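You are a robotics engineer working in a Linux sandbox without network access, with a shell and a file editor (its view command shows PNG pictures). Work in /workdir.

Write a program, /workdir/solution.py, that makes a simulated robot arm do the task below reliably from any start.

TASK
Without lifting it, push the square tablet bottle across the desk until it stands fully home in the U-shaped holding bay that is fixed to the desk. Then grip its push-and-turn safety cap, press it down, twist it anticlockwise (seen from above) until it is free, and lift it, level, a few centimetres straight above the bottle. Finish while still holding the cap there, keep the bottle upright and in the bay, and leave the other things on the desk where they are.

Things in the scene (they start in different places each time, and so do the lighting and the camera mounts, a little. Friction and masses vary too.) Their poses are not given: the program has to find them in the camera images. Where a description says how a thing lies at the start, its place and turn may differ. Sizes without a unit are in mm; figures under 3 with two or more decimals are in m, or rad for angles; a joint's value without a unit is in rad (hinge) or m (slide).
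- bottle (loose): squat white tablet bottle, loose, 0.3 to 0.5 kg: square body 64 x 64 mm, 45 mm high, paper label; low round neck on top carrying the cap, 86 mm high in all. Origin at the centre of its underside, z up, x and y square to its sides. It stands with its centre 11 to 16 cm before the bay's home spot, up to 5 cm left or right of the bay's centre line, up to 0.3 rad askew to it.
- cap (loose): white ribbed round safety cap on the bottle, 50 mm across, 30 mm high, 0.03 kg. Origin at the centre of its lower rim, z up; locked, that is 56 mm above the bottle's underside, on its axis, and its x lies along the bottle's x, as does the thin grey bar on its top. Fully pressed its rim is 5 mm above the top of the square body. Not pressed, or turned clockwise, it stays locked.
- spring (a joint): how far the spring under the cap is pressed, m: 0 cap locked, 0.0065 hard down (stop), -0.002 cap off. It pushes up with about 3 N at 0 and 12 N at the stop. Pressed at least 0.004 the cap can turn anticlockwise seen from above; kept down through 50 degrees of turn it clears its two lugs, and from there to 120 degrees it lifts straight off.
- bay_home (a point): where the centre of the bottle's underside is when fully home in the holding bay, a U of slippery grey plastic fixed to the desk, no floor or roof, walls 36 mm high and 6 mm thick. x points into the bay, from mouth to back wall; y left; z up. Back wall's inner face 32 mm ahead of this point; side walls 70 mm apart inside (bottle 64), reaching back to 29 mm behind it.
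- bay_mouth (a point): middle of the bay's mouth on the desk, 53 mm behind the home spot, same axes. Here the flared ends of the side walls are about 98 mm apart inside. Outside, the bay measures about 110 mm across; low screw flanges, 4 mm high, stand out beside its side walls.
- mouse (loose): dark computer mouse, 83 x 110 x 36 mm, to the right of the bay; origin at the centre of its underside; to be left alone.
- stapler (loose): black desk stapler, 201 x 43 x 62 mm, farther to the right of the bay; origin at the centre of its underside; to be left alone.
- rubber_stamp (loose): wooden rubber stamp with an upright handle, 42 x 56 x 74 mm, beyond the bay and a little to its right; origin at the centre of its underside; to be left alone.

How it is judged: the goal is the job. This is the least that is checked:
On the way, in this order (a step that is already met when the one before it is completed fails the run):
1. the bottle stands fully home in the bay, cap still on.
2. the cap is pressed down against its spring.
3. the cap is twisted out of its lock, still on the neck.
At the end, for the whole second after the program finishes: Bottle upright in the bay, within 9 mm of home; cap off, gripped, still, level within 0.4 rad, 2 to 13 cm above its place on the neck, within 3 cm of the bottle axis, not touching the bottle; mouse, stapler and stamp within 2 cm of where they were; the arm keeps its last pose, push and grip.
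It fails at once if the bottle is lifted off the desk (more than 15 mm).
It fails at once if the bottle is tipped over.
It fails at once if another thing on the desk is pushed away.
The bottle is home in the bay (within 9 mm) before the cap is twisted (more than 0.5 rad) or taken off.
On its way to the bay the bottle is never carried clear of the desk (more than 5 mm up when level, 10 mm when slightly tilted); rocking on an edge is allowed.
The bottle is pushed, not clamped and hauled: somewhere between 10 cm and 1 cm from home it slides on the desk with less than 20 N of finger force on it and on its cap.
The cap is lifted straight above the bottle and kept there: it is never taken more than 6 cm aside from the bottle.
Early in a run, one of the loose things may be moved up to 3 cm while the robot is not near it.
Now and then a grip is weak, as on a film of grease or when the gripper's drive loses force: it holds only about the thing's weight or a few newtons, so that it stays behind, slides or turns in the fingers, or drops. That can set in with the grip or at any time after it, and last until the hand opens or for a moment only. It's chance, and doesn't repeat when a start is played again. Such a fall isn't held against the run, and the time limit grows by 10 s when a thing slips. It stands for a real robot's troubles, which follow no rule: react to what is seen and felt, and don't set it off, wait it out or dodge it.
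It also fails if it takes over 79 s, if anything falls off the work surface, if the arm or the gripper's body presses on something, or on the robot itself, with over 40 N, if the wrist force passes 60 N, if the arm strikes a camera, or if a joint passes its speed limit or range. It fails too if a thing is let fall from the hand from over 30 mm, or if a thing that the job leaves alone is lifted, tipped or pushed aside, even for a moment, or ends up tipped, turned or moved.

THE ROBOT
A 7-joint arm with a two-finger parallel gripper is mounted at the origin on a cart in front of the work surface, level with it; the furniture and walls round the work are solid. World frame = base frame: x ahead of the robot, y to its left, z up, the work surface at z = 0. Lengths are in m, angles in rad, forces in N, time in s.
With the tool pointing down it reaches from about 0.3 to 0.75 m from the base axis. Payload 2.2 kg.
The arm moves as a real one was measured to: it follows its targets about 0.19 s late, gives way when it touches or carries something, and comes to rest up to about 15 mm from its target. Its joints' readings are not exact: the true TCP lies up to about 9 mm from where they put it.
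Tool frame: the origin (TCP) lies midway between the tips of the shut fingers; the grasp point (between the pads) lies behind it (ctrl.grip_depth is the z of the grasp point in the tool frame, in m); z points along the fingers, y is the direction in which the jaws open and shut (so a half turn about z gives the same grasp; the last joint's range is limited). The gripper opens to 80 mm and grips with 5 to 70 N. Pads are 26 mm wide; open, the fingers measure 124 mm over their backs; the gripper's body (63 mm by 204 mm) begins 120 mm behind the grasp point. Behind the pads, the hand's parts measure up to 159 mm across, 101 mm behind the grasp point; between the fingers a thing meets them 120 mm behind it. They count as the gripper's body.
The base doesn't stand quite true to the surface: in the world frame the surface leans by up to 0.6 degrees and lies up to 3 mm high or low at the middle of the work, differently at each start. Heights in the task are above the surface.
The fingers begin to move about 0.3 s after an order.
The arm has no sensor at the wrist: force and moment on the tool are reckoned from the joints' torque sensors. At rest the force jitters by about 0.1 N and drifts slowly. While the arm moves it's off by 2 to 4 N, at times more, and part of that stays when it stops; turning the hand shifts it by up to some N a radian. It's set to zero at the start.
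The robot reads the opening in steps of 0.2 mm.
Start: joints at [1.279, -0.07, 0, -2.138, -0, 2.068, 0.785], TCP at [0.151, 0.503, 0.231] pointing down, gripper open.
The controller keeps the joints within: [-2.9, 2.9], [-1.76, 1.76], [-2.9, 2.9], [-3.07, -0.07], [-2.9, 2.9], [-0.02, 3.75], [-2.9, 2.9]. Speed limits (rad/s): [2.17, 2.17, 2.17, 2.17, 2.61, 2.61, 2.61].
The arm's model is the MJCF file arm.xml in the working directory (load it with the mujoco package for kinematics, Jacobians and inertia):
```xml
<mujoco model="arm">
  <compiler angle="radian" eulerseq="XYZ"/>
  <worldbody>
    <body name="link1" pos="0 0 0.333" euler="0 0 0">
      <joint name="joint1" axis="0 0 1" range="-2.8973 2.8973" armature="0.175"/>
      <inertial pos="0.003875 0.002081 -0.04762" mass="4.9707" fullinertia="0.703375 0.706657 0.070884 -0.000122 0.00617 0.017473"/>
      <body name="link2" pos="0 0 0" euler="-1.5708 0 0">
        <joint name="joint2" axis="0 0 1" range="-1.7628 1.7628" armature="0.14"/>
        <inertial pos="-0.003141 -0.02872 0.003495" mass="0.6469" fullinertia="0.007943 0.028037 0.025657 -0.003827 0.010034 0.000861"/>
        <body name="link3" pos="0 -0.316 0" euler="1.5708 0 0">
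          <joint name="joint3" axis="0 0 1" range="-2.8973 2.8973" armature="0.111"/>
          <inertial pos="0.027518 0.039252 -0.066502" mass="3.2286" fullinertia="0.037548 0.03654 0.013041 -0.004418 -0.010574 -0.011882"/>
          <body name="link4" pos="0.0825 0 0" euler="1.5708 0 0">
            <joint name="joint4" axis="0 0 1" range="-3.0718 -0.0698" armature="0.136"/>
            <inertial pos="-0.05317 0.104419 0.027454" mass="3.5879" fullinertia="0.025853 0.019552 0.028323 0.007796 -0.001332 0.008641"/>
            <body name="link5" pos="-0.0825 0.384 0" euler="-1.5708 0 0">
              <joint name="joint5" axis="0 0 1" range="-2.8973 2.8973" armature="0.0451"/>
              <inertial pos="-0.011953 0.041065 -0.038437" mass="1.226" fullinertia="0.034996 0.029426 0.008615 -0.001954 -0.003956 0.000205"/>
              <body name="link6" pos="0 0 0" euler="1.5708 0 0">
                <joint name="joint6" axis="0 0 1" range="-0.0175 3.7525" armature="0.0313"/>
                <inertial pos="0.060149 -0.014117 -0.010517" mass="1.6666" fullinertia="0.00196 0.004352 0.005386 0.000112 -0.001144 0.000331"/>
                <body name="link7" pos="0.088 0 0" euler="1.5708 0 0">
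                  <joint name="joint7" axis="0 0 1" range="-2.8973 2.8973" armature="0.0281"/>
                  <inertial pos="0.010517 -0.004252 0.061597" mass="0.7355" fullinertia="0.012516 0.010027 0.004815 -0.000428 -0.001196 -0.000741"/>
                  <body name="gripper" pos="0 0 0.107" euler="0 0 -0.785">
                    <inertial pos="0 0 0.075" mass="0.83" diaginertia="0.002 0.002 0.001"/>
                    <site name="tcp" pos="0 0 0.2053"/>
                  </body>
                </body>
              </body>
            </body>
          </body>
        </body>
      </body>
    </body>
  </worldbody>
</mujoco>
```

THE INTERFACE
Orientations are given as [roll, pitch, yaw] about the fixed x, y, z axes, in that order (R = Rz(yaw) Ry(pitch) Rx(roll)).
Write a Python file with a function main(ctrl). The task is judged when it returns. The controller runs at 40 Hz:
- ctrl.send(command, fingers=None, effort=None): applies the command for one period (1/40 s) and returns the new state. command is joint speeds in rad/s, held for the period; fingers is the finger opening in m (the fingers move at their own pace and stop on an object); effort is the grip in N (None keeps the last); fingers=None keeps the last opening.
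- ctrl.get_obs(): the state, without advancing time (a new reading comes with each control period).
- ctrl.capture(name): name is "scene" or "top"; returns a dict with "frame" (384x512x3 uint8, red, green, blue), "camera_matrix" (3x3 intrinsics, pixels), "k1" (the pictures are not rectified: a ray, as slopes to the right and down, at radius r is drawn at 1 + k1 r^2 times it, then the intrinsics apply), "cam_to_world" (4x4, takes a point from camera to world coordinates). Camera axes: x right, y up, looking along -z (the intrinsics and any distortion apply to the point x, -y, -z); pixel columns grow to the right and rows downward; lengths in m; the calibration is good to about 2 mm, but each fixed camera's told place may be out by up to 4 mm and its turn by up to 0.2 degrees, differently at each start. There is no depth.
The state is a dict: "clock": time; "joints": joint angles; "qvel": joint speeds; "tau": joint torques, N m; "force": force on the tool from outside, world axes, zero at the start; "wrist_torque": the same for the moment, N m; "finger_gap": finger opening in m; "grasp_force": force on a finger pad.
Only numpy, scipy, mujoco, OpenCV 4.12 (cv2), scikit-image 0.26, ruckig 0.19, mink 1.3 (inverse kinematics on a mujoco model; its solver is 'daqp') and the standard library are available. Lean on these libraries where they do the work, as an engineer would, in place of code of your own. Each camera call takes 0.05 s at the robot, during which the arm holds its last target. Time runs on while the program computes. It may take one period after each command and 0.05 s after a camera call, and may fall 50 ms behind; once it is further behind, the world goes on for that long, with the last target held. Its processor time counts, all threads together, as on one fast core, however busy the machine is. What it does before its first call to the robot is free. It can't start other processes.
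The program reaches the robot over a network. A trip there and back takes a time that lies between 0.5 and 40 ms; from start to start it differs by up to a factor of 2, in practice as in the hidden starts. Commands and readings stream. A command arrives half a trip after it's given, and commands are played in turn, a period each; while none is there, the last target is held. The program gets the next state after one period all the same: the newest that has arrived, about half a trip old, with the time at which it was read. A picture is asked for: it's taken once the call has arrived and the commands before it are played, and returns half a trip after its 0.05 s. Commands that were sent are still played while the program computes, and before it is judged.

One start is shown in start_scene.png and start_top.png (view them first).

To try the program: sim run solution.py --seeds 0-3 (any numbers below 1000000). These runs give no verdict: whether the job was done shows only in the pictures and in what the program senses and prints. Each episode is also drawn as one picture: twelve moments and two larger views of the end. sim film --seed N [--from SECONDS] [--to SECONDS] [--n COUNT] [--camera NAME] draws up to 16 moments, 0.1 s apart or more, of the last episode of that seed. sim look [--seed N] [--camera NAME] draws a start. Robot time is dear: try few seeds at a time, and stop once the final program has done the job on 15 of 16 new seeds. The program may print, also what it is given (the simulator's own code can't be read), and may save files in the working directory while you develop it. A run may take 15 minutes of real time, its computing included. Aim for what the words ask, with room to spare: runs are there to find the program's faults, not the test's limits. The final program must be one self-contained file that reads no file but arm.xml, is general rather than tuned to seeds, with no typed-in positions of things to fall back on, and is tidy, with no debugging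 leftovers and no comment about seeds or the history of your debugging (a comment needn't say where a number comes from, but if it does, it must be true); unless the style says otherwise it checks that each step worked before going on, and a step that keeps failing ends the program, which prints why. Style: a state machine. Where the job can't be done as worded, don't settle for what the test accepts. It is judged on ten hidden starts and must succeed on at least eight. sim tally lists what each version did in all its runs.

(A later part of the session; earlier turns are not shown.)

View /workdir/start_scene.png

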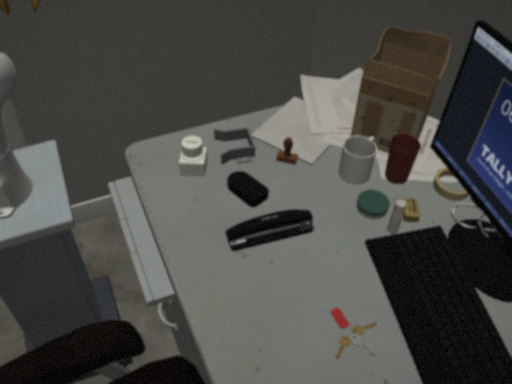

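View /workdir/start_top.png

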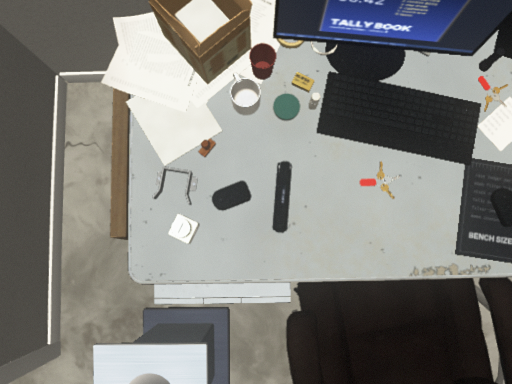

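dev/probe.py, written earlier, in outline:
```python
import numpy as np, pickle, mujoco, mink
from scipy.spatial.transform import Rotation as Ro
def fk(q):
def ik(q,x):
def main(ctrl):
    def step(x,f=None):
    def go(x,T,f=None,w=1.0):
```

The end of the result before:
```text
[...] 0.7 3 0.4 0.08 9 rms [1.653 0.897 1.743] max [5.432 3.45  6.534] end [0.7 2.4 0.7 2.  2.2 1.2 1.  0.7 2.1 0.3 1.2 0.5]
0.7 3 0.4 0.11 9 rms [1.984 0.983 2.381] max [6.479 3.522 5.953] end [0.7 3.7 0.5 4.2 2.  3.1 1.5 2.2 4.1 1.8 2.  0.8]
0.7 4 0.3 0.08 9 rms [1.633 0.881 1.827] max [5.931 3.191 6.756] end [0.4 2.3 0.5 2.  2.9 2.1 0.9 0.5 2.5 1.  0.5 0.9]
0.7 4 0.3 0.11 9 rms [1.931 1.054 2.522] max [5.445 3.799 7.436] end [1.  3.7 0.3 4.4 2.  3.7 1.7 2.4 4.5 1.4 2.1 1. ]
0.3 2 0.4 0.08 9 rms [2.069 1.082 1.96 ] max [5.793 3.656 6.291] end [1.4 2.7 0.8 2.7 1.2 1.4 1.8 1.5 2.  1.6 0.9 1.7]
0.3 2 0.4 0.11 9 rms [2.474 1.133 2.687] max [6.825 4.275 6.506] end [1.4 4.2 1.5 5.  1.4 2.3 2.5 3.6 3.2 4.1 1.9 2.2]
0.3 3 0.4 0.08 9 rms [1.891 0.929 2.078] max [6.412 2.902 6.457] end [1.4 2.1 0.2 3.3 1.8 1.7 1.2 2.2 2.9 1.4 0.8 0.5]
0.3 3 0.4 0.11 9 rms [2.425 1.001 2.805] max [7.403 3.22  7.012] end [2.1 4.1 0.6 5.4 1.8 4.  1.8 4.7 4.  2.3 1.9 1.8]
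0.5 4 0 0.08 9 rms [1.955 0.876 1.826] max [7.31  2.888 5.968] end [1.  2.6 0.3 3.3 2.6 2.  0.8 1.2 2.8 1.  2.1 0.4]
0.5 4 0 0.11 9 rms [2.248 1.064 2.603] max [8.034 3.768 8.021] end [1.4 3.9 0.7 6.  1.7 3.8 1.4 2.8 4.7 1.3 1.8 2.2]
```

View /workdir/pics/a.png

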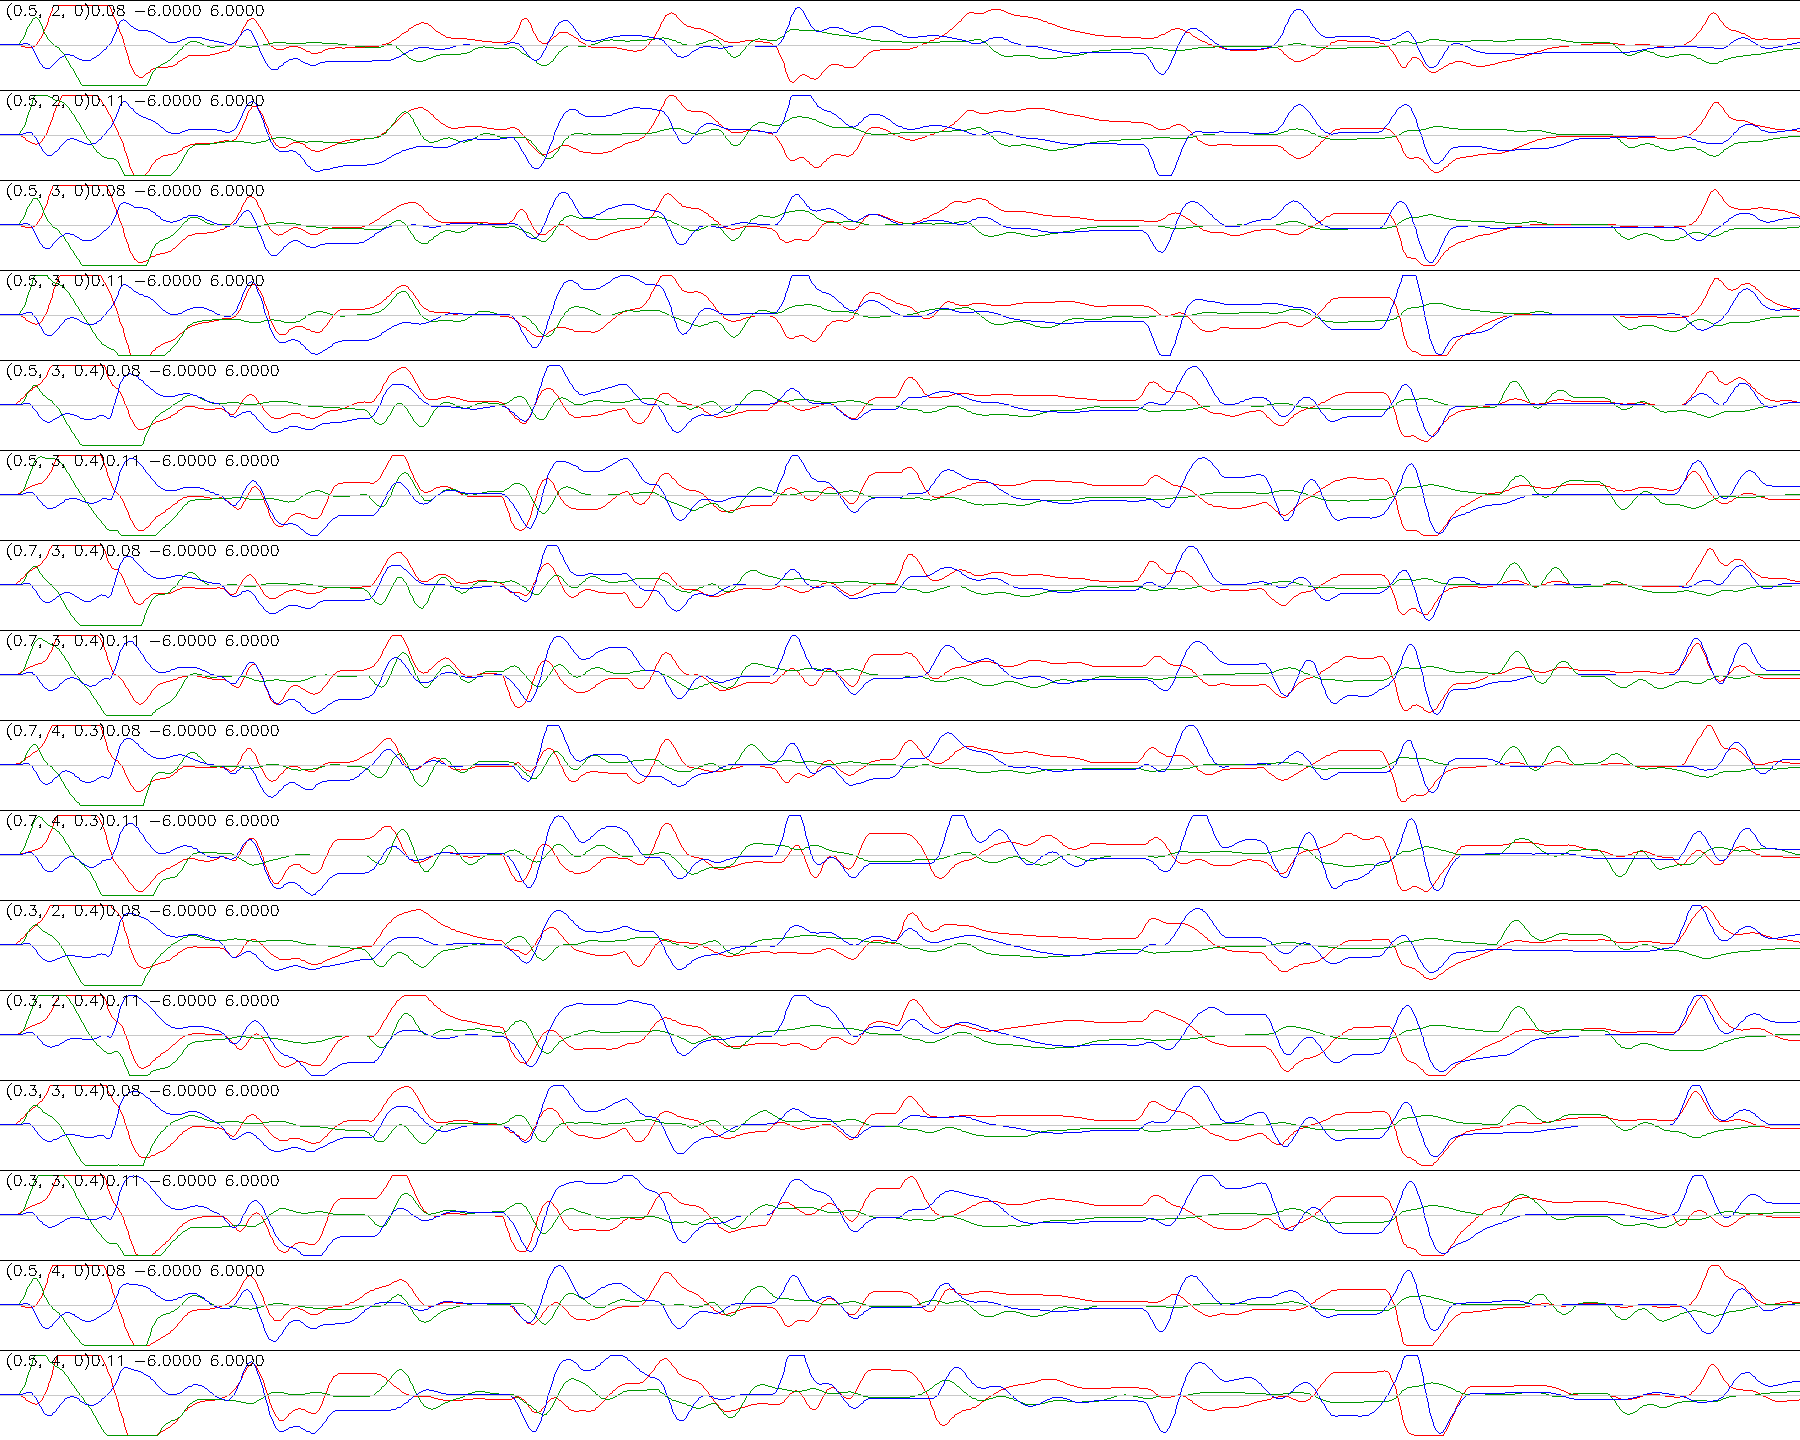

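```bash
cd /workdir; cat > dev/p1_vision.py <<'E'
"""Push a tablet bottle into its bay, then press, twist and lift its safety cap.

Poses come from fitting rendered models of the bay, bottle, cap and fingers to
the camera pictures. The job is a state machine (class Job): every state checks
its result and names the next state. A flat pose is (x, y, yaw); a hand pose is
(x, y, z, yaw) of the fingertips, pointing down.
"""
from collections import Counter, deque

import cv2
import mink
import mujoco
import numpy as np
import ruckig
from scipy.spatial import cKDTree
from scipy.spatial.transform import Rotation

cv2.setNumThreads(1)

# Sizes of the things and of the hand, m.
BODY_HALF, BODY_TOP = 0.032, 0.045
NECK_RADIUS, NECK_TOP = 0.021, 0.078
CAP_RADIUS, CAP_HEIGHT, CAP_RIM = 0.025, 0.030, 0.056
SPRING_TRAVEL = 0.0065
BAY_HALF, BAY_WALL, BAY_TOP = 0.035, 0.006, 0.036
BAY_THROAT, BAY_MOUTH, MOUTH_HALF = -0.029, -0.053, 0.049
PAD_HALF, OPEN = 0.013, 0.080
FINGER_PROFILE = ((0.0, 0.001), (0.035, 0.018), (0.070, 0.032))  # (height, thickness)


class Failure(Exception):
    """The job cannot go on; the message says why."""


# ---------------------------------------------------------------- geometry

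def wrap(angle, period=2 * np.pi):
    return (angle + period / 2) % period - period / 2


def turn(yaw):
    c, s = np.cos(yaw), np.sin(yaw)
    return np.array([[c, -s], [s, c]])


def to_world(pose, xy):
    return np.asarray(xy) @ turn(pose[2]).T + pose[:2]


def to_local(pose, xy):
    return (np.asarray(xy) - pose[:2]) @ turn(pose[2])


def at_height(xy, z):
    xy = np.asarray(xy, float)
    return np.concatenate([xy, np.full(xy.shape[:-1] + (1,), z)], -1)


def rectangle(x0, x1, y0, y1):
    return np.array([[x0, y0], [x1, y0], [x1, y1], [x0, y1]])


def circle(radius, n=16):
    a = np.arange(n) * 2 * np.pi / n
    return radius * np.c_[np.cos(a), np.sin(a)]


def trace(corners, step=0.002):
    """Closely spaced points along a polyline."""
    corners = np.asarray(corners)
    return np.vstack([np.linspace(a, b, int(np.linalg.norm(b - a) / step) + 2)
                      for a, b in zip(corners, corners[1:])])


# A solid is a convex prism, given by the corners of its two ends: shape (2, n, 3).
# Lists of solids are in drawing order, the hindmost first.

def upright(outline, z0, z1):
    return np.array([at_height(outline, z0), at_height(outline, z1)])


def bay_solids(bay):
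    outer = BAY_HALF + BAY_WALL
    side = rectangle(BAY_THROAT, BODY_HALF, BAY_HALF, outer)
    flare = np.array([[BAY_THROAT, BAY_HALF], [BAY_MOUTH, MOUTH_HALF]])
    flare = np.vstack([flare, flare[::-1] + BAY_WALL * np.array([0.5, 0.866])])
    flange = rectangle(-0.016, 0.024, outer, 0.055)
    parts = [(rectangle(BODY_HALF, BODY_HALF + BAY_WALL, -outer, outer), BAY_TOP)]
    for mirror in ([1, 1], [1, -1]):
        parts += [(side * mirror, BAY_TOP), (flare * mirror, BAY_TOP), (flange * mirror, 0.004)]
    return [upright(to_world(bay, outline), 0, top) for outline, top in parts]


def cap_solid(rim, tilt=(0, 0)):
    shape = upright(circle(CAP_RADIUS), -CAP_HEIGHT / 2, CAP_HEIGHT / 2)
    return shape @ Rotation.from_rotvec([*tilt, 0]).as_matrix().T + rim + [0, 0, CAP_HEIGHT / 2]


def desk_solids(camera, bay, bottle=None, cap=None, raised=0.0):
    """The bay, with the bottle if given; its cap is in its place unless given."""
    if bottle is None:
        return camera.far_first(bay_solids(bay))
    square = rectangle(-BODY_HALF, BODY_HALF, -BODY_HALF, BODY_HALF)
    body = upright(to_world(bottle, square), raised, raised + BODY_TOP)
    neck = upright(circle(NECK_RADIUS, 12) + bottle[:2], raised + BODY_TOP, raised + NECK_TOP)
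    if cap is None:
        cap = cap_solid(at_height(bottle[:2], CAP_RIM))
    return camera.far_first([body] + ([] if bay is None else bay_solids(bay))) + [neck, cap]


def finger_solids(camera, hand, gap):
    profile = np.array([(0, FINGER_PROFILE[-1][0]), (0, 0)] + [(t, h) for h, t in FINGER_PROFILE])
    fingers = []
    for side in (1, -1):
        ends = np.array([[(x, side * (gap / 2 + t), h) for t, h in profile]
                         for x in (-PAD_HALF, PAD_HALF)])
        ends[..., :2] = ends[..., :2] @ turn(hand[3]).T
        fingers.append(ends + hand[:3])
    return camera.far_first(fingers)


# ------------------------------------------------------------------ vision

class Picture:
    """A picture (the mean of some frames) with its camera's calibration."""

    def __init__(self, shots, blur, shift):
        self.rgb = np.mean([s["frame"] for s in shots], 0).astype(np.float32)
        self.grey = self.rgb.mean(2)
        self.matrix, self.k1 = shots[0]["camera_matrix"], shots[0]["k1"]
        self.axes = shots[0]["cam_to_world"][:3, :3]
        self.eye = shots[0]["cam_to_world"][:3, 3] + shift
        self.blur = blur

    def project(self, points):
        p = (points - self.eye) @ self.axes
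        slopes = p[..., :2] / p[..., 2:] * [-1, 1]
        slopes = slopes * (1 + self.k1 * (slopes ** 2).sum(-1, keepdims=True))
        return slopes * np.diag(self.matrix)[:2] + self.matrix[:2, 2]

    def sample(self, image, points):
        uv = self.project(points).astype(np.float32)
        return cv2.remap(image, uv, None, cv2.INTER_LINEAR, borderMode=cv2.BORDER_REPLICATE)

    def far_first(self, solids):
        return sorted(solids, key=lambda s: -np.linalg.norm(s.mean((0, 1))[:2] - self.eye[:2]))

    def across(self, xy):
        """Level unit vector that runs to the right in the picture, at a place."""
        ahead = xy - self.eye[:2]
        return np.array([ahead[1], -ahead[0]]) / np.linalg.norm(ahead)

    def orange(self):
        """1 where the picture has the fingers' colour, else 0."""
        r, g, b = cv2.split(cv2.GaussianBlur(self.rgb, (0, 0), 0.7))
        return ((r - b > 0.58 * r) & (r > 35) & (g > 0.45 * r) & (g < 0.85 * r)).astype(np.uint8)

    def silhouette(self, solids, grow=0):
        mask = np.zeros(self.grey.shape, np.uint8)
        for solid in solids:
            hull = cv2.convexHull(np.rint(self.project(solid.reshape(-1, 3)) * 16).astype(np.int32))
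            cv2.fillConvexPoly(mask, hull, 1, shift=4)
        return cv2.dilate(mask, cv2.getStructuringElement(cv2.MORPH_ELLIPSE, (2 * grow + 1,) * 2))


class Comparison:
    """Compares drawings of solids with the part of a picture round some of them.

    Each face gets the flat colour that fits best and the background is carried
    in from round the outline, so nothing is assumed about colours or lighting.
    """
    FINE = 4

    def __init__(self, picture, solids, focus, hidden):
        self.picture = picture
        used = picture.silhouette(focus, 3)
        x, y, w, h = cv2.boundingRect(cv2.dilate(used, np.ones((9, 9))))
        window = np.s_[y:y + h, x:x + w]
        self.corner, self.size = np.array([x, y]), (w, h)
        rgb = picture.rgb[window]
        outside = ((1 - picture.silhouette(solids, 2)) * (1 - hidden))[window].astype(np.float32)
        total, weight = (sum(k * cv2.GaussianBlur(a, (0, 0), s) for k, s in ((1, 1.5), (1e-3, 6)))
                         for a in (rgb * outside[..., None], outside))
        self.used = (used * (1 - hidden))[window] > 0
        self.background = (total / (weight[..., None] + 1e-9))[self.used]
        self.seen = rgb[self.used]
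        rows, cols = np.indices((h * self.FINE, w * self.FINE)) // self.FINE
        self.pixel = (rows * w + cols).ravel()

        labels = self.labels(solids)
        self.faces = np.union1d(labels, [0])
        cover = np.bincount(self.pixel * len(self.faces) + np.searchsorted(self.faces, labels.ravel()),
                            minlength=w * h * len(self.faces)).reshape(h, w, -1)
        cover = self.soften(cover.astype(np.float32) / self.FINE ** 2)
        wanted = self.seen - cover[:, :1] * self.background
        faces, self.weight = cover[:, 1:], np.ones((len(cover), 1))
        mean = self.seen.mean(0)
        for _ in range(3):
            weighted = faces * self.weight
            colours = np.linalg.solve(weighted.T @ faces + 0.01 * np.eye(faces.shape[1]),
                                      weighted.T @ wanted + 0.01 * mean)
            self.error = wanted - faces @ colours
            size = np.linalg.norm(self.error, axis=1, keepdims=True)
            self.noise = np.median(size) + 2
            self.weight = 1 / (1 + (size / (3 * self.noise)) ** 2)
        self.cover = cover
        self.palette = np.tile(np.append(mean, 0).astype(np.float32), (256, 1))
        self.palette[0] = [0, 0, 0, 1]
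        self.palette[self.faces[1:], :3] = colours

    def soften(self, image):
        return cv2.GaussianBlur(image, (0, 0), self.picture.blur).reshape(*self.used.shape, -1)[self.used]

    def labels(self, solids):
        """Finely drawn image of face numbers; 0 is the background."""
        image = np.zeros((self.size[1] * self.FINE, self.size[0] * self.FINE), np.uint8)
        number = 1
        for solid in solids:
            n = solid.shape[1]
            uv = (self.picture.project(solid) - self.corner + 0.5) * self.FINE - 0.5
            uv = np.rint(uv * 16).astype(np.int32)
            after = np.roll(solid, -1, 1)
            centres = np.vstack([(solid + after).mean(0) / 2, solid.mean(1)])
            axis = solid[1, 0] - solid[0, 0]
            normals = np.vstack([np.cross(after[0] - solid[0], axis), axis, axis])
            outward = (normals * (centres - centres[n:].mean(0))).sum(1)
            facing = outward * (normals * (self.picture.eye - centres)).sum(1) > 0
            for i in np.flatnonzero(facing):
                j = (i + 1) % n
                outline = uv[i - n] if i >= n else uv[[0, 0, 1, 1], [i, j, j, i]]
                cv2.fillConvexPoly(image, outline, int(number + i), shift=4)
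            number += n + 2
        return image

    def draw(self, solids):
        fine = self.palette.take(self.labels(solids), 0)
        image = self.soften(cv2.resize(fine, self.size, interpolation=cv2.INTER_AREA))
        return image[:, :3] + image[:, 3:] * self.background

    def misfit(self):
        """Share of the picture's contrast that the drawing leaves unexplained."""
        return float(np.abs(self.error).mean() / np.abs(self.seen - self.seen.mean(0)).mean())


def fit(views, model, start, steps, focus=slice(None), rounds=8):
    """Gauss-Newton fit of the parameters of model(picture, parameters) to pictures.

    views holds (picture, mask of hidden pixels). Only the surroundings of
    focus(picture, parameters) are compared. Returns the parameters and the misfit.
    """
    p, steps = np.array(start, float), np.asarray(steps)
    for _ in range(rounds):
        slopes, errors, misfit = [], [], 0.0
        for picture, hidden in views:
            solids = model(picture, p)
            c = Comparison(picture, solids, focus(picture, p) if callable(focus) else solids, hidden)
            scale = np.sqrt(c.weight) / c.noise
            change = [c.draw(model(picture, p + d)) - c.draw(model(picture, p - d)) for d in np.diag(steps)]
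            slope = np.stack(change, -1) / 2 * scale[..., None]
            faces = c.cover[:, 1:] * scale
            flat = slope.reshape(len(slope), -1)
            flat = flat - faces @ np.linalg.solve(faces.T @ faces + 1e-4 * np.eye(faces.shape[1]), faces.T @ flat)
            slopes.append(flat.reshape(-1, len(p)))
            errors.append((c.error * scale).ravel())
            misfit = max(misfit, c.misfit())
        move = np.linalg.lstsq(np.vstack(slopes), np.concatenate(errors), rcond=1e-3)[0]
        p += np.clip(move, -3, 3) * steps
        if np.abs(move).max() < 0.2:
            break
    return p, misfit


class Plan:
    """A square grid on the desk, to look at pictures as if from straight above."""
    CELL = 0.002

    def __init__(self, centre, half):
        ticks = np.arange(-half, half, self.CELL)
        self.xy = np.stack(np.meshgrid(ticks, ticks), -1) + centre

    def view(self, picture, image, z):
        return picture.sample(image, at_height(self.xy, z))

    def place(self, cell):
        return self.xy[0, 0] + np.asarray(cell) * self.CELL


def spot_bottle(top, centre, half):
    """Rough pose of the bottle: the bright square of its size in the top picture."""
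    plan = Plan(centre, half)
    grey = plan.view(top, top.grey, BODY_TOP)
    desk = np.median(plan.view(top, top.grey, 0))
    found = []
    for share in (0.3, 0.45, 0.6, 0.75, 0.9):
        mask = (grey > desk + share * (np.percentile(grey, 99.5) - desk)).astype(np.uint8)
        mask = cv2.morphologyEx(mask, cv2.MORPH_CLOSE, np.ones((3, 3)))
        mask = cv2.morphologyEx(mask, cv2.MORPH_OPEN, circle_kernel(5))
        for contour in cv2.findContours(mask, cv2.RETR_EXTERNAL, cv2.CHAIN_APPROX_SIMPLE)[0]:
            middle, sides, angle = cv2.minAreaRect(contour)
            wrong = np.abs(np.array(sides) * plan.CELL / (2 * BODY_HALF) - 1).sum()
            wrong += 2 * (1 - cv2.contourArea(contour) / max(np.prod(sides), 1))
            found.append((wrong, *plan.place(middle), np.radians(angle)))
    if not found or min(found)[0] > 0.6:
        return None
    return np.array(min(found)[1:])


def circle_kernel(size):
    return cv2.getStructuringElement(cv2.MORPH_ELLIPSE, (size, size))


def bay_line(offset):
    """Polyline along the bay's walls, this far outward of their inner faces."""
    half = np.array([[BAY_MOUTH, MOUTH_HALF + offset], [BAY_THROAT, BAY_HALF + offset],
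                     [BODY_HALF + offset, BAY_HALF + offset]])
    return np.vstack([half, half[::-1] * [1, -1]])


def spot_bay(top, scene, bottle):
    """Rough pose of the bay: the dark U, in both pictures, that opens towards the bottle."""
    plan, reach = Plan(bottle[:2], 0.28), 36
    darkness = []
    for picture, width in ((top, 7), (scene, 25)):
        grey = np.log(plan.view(picture, picture.grey, BAY_TOP / 2) + 10)
        darkness.append(np.minimum(cv2.morphologyEx(grey, cv2.MORPH_BLACKHAT, circle_kernel(width)), 0.4))
    places = plan.xy[reach:-reach, reach:-reach]
    best = (-np.inf, None)
    for yaw in np.arange(-np.pi, np.pi, 0.08):
        if abs(wrap(yaw - bottle[2], np.pi / 2)) > 0.6:
            continue
        template = np.zeros((2 * reach + 1,) * 2, np.float32)
        line = (bay_line(BAY_WALL / 2) @ turn(yaw).T / plan.CELL + reach) * 16
        cv2.polylines(template, [line.astype(np.int32)], False, 1.0, 2, shift=4)
        score = sum(cv2.matchTemplate(d, cv2.GaussianBlur(template, (0, 0), s), cv2.TM_CCOEFF_NORMED)
                    for d, s in zip(darkness, (1, 3)))
        ahead, aside = np.moveaxis((places - bottle[:2]) @ turn(yaw), -1, 0)
        score[(ahead < 0.06) | (ahead > 0.21) | (np.abs(aside) > 0.10)] = -1
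        cell = np.unravel_index(score.argmax(), score.shape)
        if score[cell] > best[0]:
            best = (score[cell], np.append(places[cell], yaw))
    return best[1] if best[0] > 0.6 else None
E
cat > dev/t1.py <<'E'
import sys,time,pickle,glob;sys.path.insert(0,'dev')
from p1_vision import *
np.set_printoptions(precision=4,suppress=True,linewidth=170)
def overlay(pic,solids,z=6,half=40,c=None):
    if c is None:c=np.mean([s.mean((0,1)) for s in solids],0)
    u,v=pic.project(c).astype(int)
    im=cv2.resize(pic.rgb[v-half:v+half,u-half:u+half],None,fx=z,fy=z,interpolation=cv2.INTER_CUBIC)
    im=np.clip(im*230/np.percentile(im,99),0,255).astype('uint8')
    for s in solids:
        uv=((pic.project(s)-[u-half,v-half]+.5)*z-.5).round().astype(np.int32)
        cv2.polylines(im,list(uv),True,(255,0,0))
    return im[...,::-1]
def sheet(ims,name,n=4):
    ims=ims+[ims[0]*0]*(-len(ims)%n)
    cv2.imwrite(name,np.vstack([np.hstack(ims[i:i+n]) for i in range(0,len(ims),n)]))
if __name__=='__main__':
  ims=[]
  for s in range(8):
    d=pickle.load(open(f'data/s{s}.pkl','rb'));t0=time.process_time()
    top=Picture(d['top'][:1],.6,0);sc=Picture(d['scene'][:2],1.,0);H=np.zeros((384,512),np.uint8)
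    b=spot_bottle(top,[.52,0],.3);y=spot_bay(top,sc,b);t1=time.process_time();print(s,b,y,t1-t0)
    R=[]
    for p in (top,sc):
        yy,m=fit([(p,H)],lambda c,x:desk_solids(c,x),y,[.001,.001,.02],rounds=15)
        bb,m2=fit([(p,H)],lambda c,x:desk_solids(c,None,x),b,[.001,.001,.03],rounds=15)
        print('   ',yy,round(m,2),bb,round(m2,2),'rel',to_local(yy,bb[:2]),wrap(bb[2]-yy[2],np.pi/2).round(3),round(time.process_time()-t1,2));t1=time.process_time()
        ims.append(overlay(p,desk_solids(p,yy,bb),5,48,at_height((yy[:2]+bb[:2])/2,.03)))
  sheet(ims,'pics/a.png')
E
OMP_NUM_THREADS=1 python dev/t1.py
```

View /workdir/pics/a.png

```text
0 [ 0.4139 -0.1173  1.4877] [ 0.5219 -0.1873 -0.2616] 0.7896156989999998
    [ 0.5256 -0.1854 -0.2257] 0.22 [ 0.4148 -0.118   1.4812] 0.22 rel [-0.1231  0.0409] 0.136 0.53
    [ 0.5231 -0.178  -0.2355] 0.12 [ 0.4122 -0.1104  1.4803] 0.15 rel [-0.1236  0.0399] 0.145 0.5
1 [ 0.4059 -0.1625  0.1244] [ 0.5399 -0.1305 -0.0216] 0.7553278430000003
    [ 0.541  -0.1315 -0.0378] 0.34 [ 0.406  -0.1628  0.1328] 0.22 rel [-0.1337 -0.0363] 0.171 0.22
    [ 0.5448 -0.1304 -0.0335] 0.12 [ 0.4106 -0.167   0.1344] 0.16 rel [-0.1329 -0.0411] 0.168 0.43
2 [ 0.5092 -0.0649  0.6288] [ 0.5932 -0.1669 -0.6616] 0.755894477
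    [ 0.596  -0.1666 -0.6895] 0.23 [ 0.5087 -0.0662  0.6167] 0.18 rel [-0.1312  0.0219] -0.265 0.29
    [ 0.59   -0.1624 -0.6952] 0.12 [ 0.5032 -0.0624  0.6323] 0.18 rel [-0.1307  0.0212] -0.243 0.45
3 [ 0.4496 -0.1121  0.9828] [ 0.5916 -0.1641 -0.3416] 0.721800741
    [ 0.5936 -0.162  -0.3816] 0.25 [ 0.4502 -0.1127  0.9848] 0.19 rel [-0.1514 -0.0076] -0.204 0.26
    [ 0.5921 -0.1617 -0.3825] 0.12 [ 0.4481 -0.1152  1.0034] 0.18 rel [-0.1509 -0.0105] -0.185 0.19
4 [ 0.4096 -0.1087  0.9965] [ 0.5336 -0.1467 -0.3416] 0.5998562449999998
    [ 0.5355 -0.145  -0.3781] 0.3 [ 0.4097 -0.1088  0.9954] 0.14 rel [-0.1303 -0.0128] -0.197 0.24
    [ 0.5341 -0.1463 -0.3814] 0.11 [ 0.4084 -0.1104  1.0054] 0.14 rel [-0.1301 -0.0134] -0.184 0.15
5 [0.423  0.009  0.9273] [ 0.567  -0.035  -0.3416] 0.5214181720000006
    [ 0.5697 -0.0331 -0.3566] 0.31 [0.4226 0.0085 0.9358] 0.18 rel [-0.1524 -0.0124] -0.278 0.15
    [ 0.5666 -0.0317 -0.3553] 0.16 [0.4188 0.0083 0.9678] 0.17 rel [-0.1525 -0.0139] -0.248 0.25
6 [ 0.4876 -0.1208  1.1071] [ 0.5876 -0.1748 -0.3416] 0.6826753910000001
    [ 0.5909 -0.1745 -0.3623] 0.27 [ 0.4875 -0.1214  1.1014] 0.14 rel [-0.1156  0.013 ] -0.107 0.38
    [ 0.5937 -0.1646 -0.3725] 0.12 [ 0.4905 -0.1114  1.1026] 0.15 rel [-0.1154  0.012 ] -0.096 0.53
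7 [ 0.5131 -0.033   1.0714] [ 0.5951 -0.155  -0.6616] 0.7492287019999999
    [ 0.5978 -0.1551 -0.7068] 0.3 [ 0.5129 -0.0339  1.0656] 0.16 rel [-0.1433  0.037 ] 0.202 0.35
    [ 0.6    -0.1514 -0.7171] 0.12 [ 0.5159 -0.0305  1.0557] 0.16 rel [-0.1428  0.0358] 0.202 0.33
```

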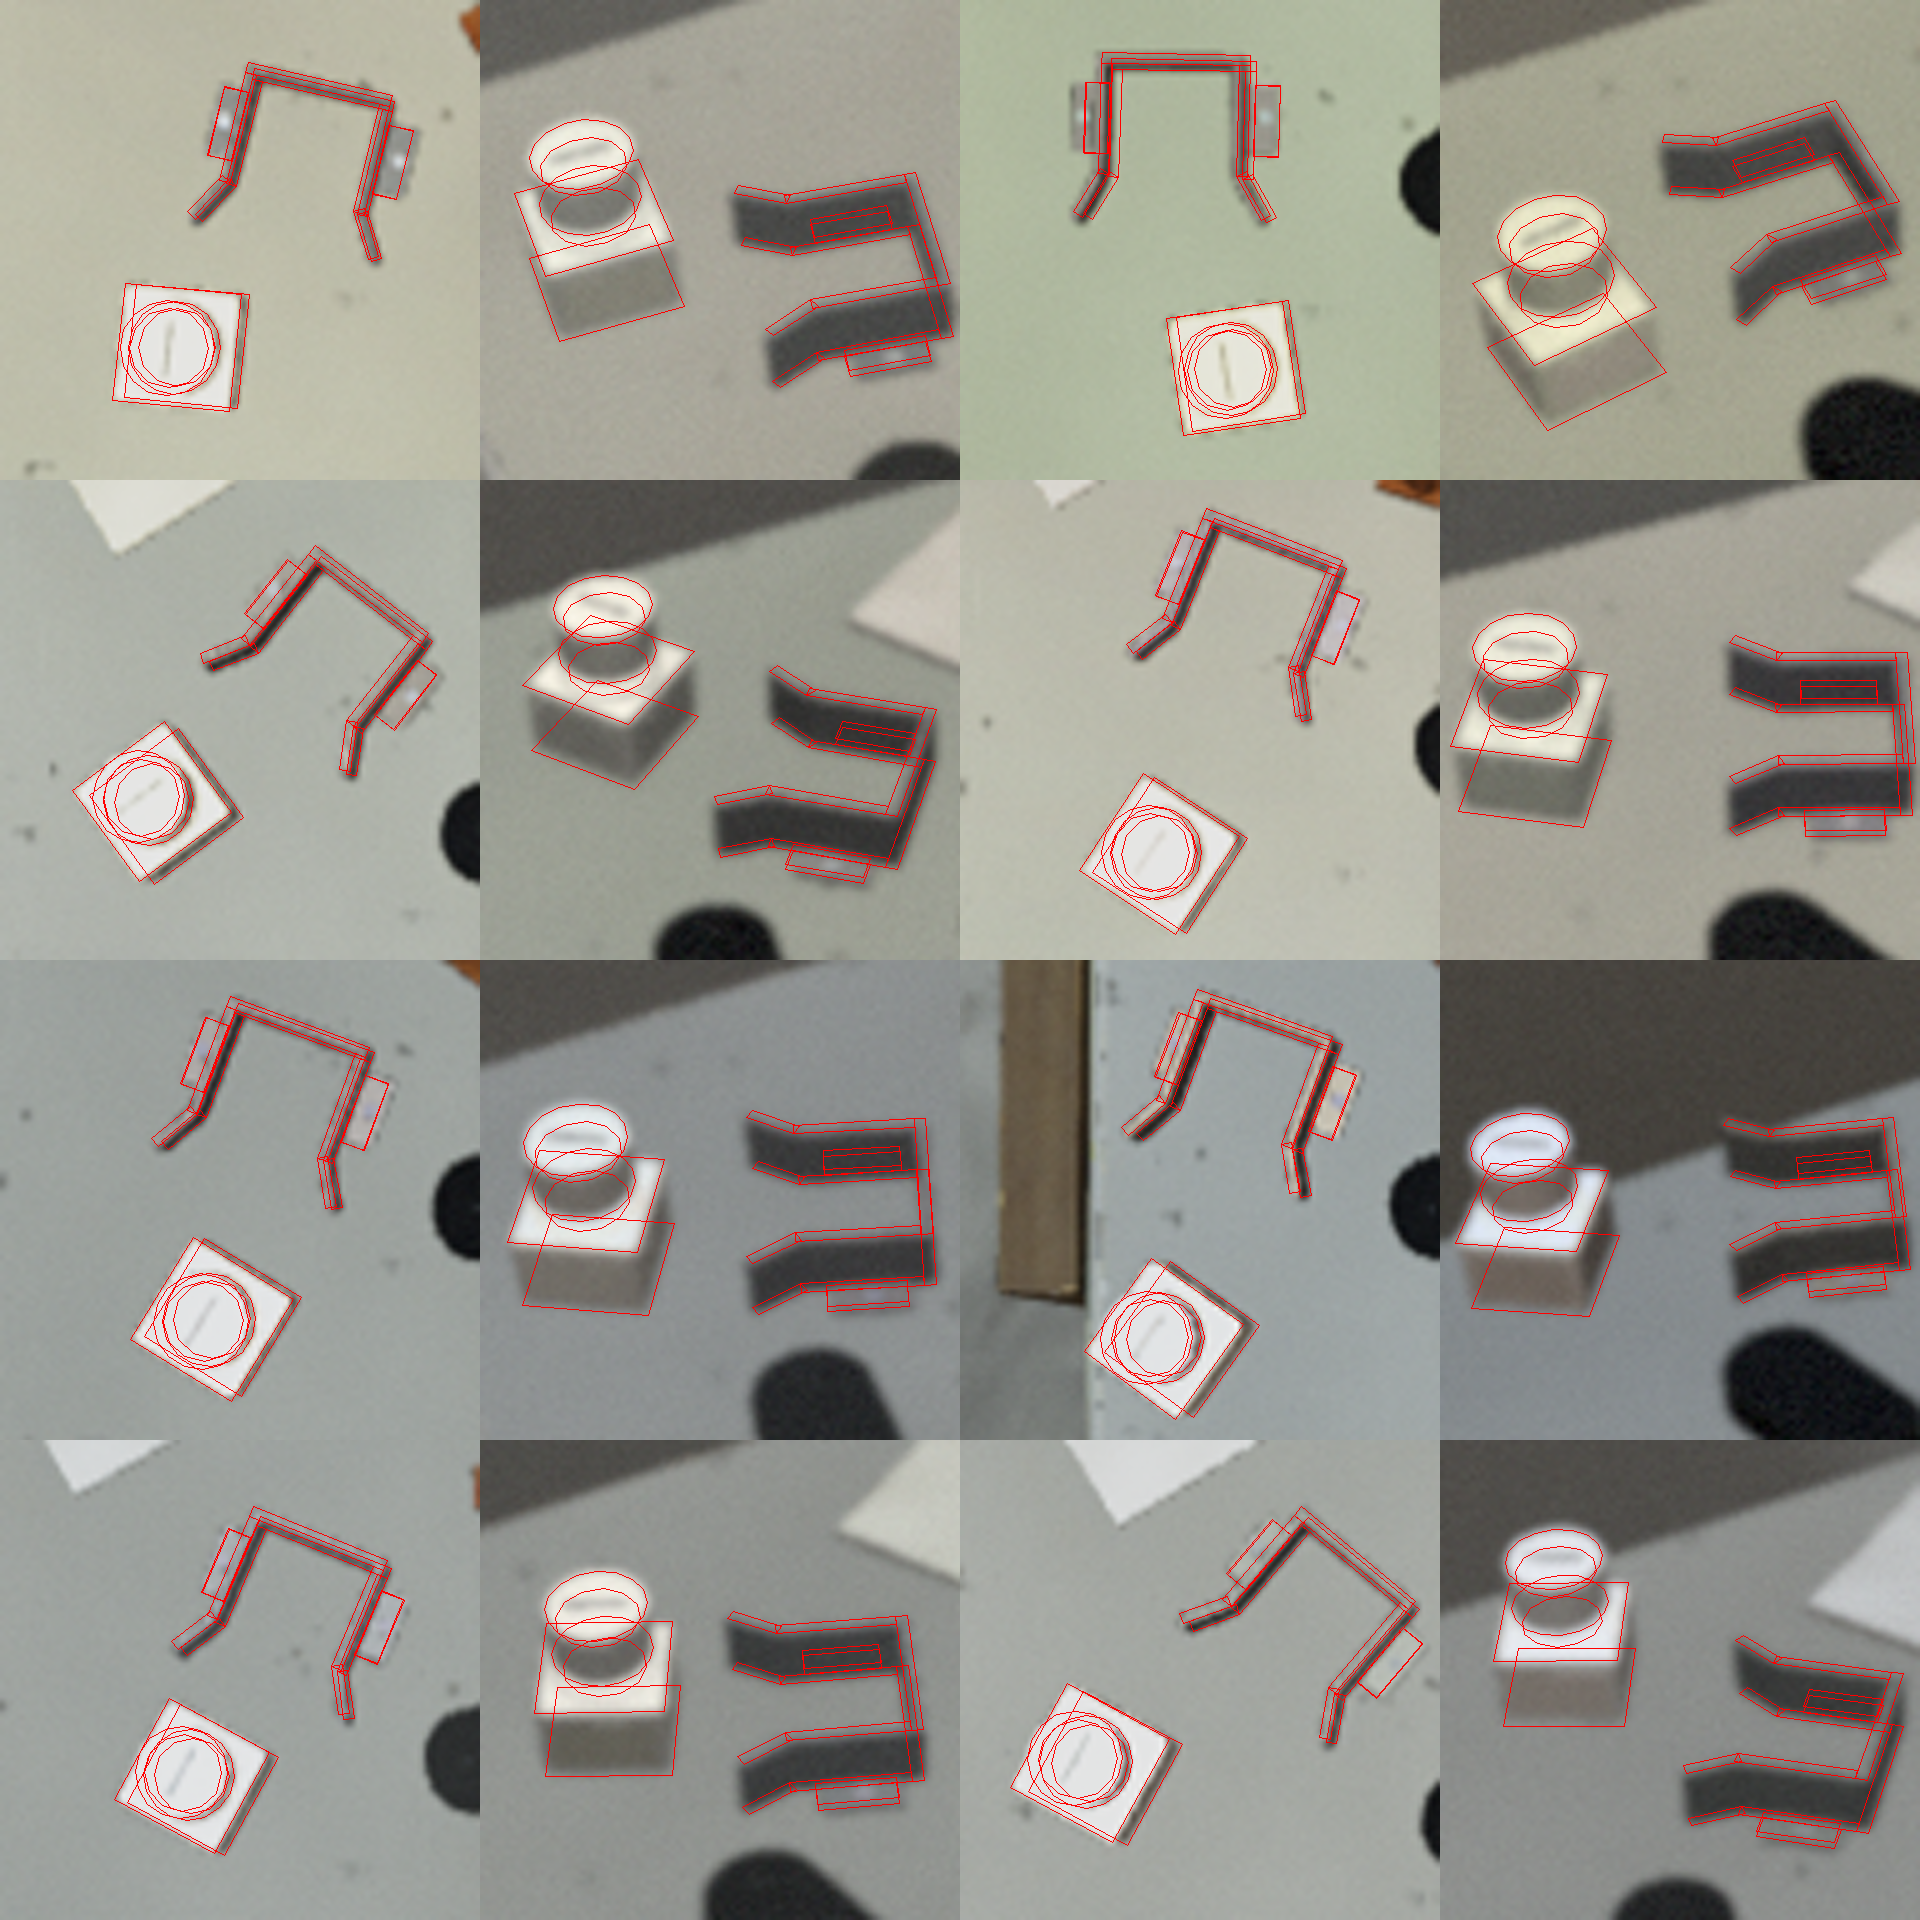

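```bash
cd /workdir; cat > dev/t2.py <<'E'
import sys;sys.path.insert(0,'dev')
from t1 import *
import p1_vision as V
from probe import fk
L,pics=pickle.load(open('data/probe.pkl','rb'))
H=np.zeros((384,512),np.uint8)
sc=Picture([pics[0][1]],1.,0);top=Picture([pics[0][2]],.6,0)
b=spot_bottle(top,[.52,0],.3)
bs=[fit([(p,H)],lambda c,x:desk_solids(c,None,x),b,[.001,.001,.03],rounds=15)[0] for p in (sc,top)]
shift=at_height(bs[0][:2]-bs[1][:2],0);print(shift)
ims=[]
for o,s,t in pics[1:]:
    p,R=fk(o['joints']);yaw=np.arctan2(R[1,0],R[0,0]);hand=np.r_[p,yaw];gap=o['finger_gap']
    sc=Picture([s],1.,0);top=Picture([t],.6,shift)
    def model(c,x):
        if len(x)>3:V.FINGER_PROFILE=((0,x[3]),(.035,x[4]),(.07,x[5]));V.PAD_HALF=x[6]
        return finger_solids(c,hand+np.r_[x[:3],0],gap)
    def hid(c):
        return c.silhouette([upright(circle(.3)+p[:2],p[2]+.3,p[2]+.31)])*0+(c.silhouette(model(c,np.zeros(3)),12)&c.silhouette([upright(to_world(hand[[0,1,3]],rectangle(-.015,.015,-.1,.1)),p[2]+.062,p[2]+.2)]))
    if abs(yaw)>1:
        views=[(sc,hid(sc)),(top,H)]
        views=[(sc,hid(sc)),(top,top.silhouette([upright(to_world(hand[[0,1,3]],rectangle(-.035,.035,-.102,.102)),p[2]+.139,p[2]+.2)]))]
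        x,m=fit(views,model,[0,0,0,.001,.018,.032,.013],[.001]*7,rounds=20)
    else:
        x,m=fit([(sc,hid(sc))],lambda c,x:model(c,np.r_[x,0]),[0,0],[.001]*2,rounds=20);x=np.r_[x,0]
    print(hand,gap,x,m)
    for c in (sc,top):ims.append(overlay(c,model(c,x),8,30))
sheet(ims,'pics/a.png')
E
OMP_NUM_THREADS=1 python dev/t2.py
```

View /workdir/pics/a.png

```text
[-0.0054  0.0038  0.    ]
[ 0.4149 -0.0513  0.1506 -0.0029] 0.029928 [-0.0064  0.0079  0.    ] 0.25367642723189265
[ 0.4151 -0.0509  0.1508  1.5644] 0.029928 [-0.0138 -0.0266  0.0252  0.      0.0168  0.0352  0.0129] 1.0800621711479645
[ 0.415  -0.0515  0.1508  0.0172] 0.08004 [-0.0063  0.0072  0.    ] 0.25934552865991345
[ 0.3989 -0.0378  0.032  -0.001 ] 0.029928 [-0.0065  0.0064  0.    ] 0.11532699011543739
[ 0.3997 -0.0376  0.0017 -0.0007] 0.029928 [-0.0066  0.0062  0.    ] 0.1012768808844983
[ 0.4057 -0.0383  0.0247  1.563 ] 0.029928 [-0.0086 -0.0018  0.0066  0.0034  0.0208  0.0343  0.0099] 0.9785725908881826
```

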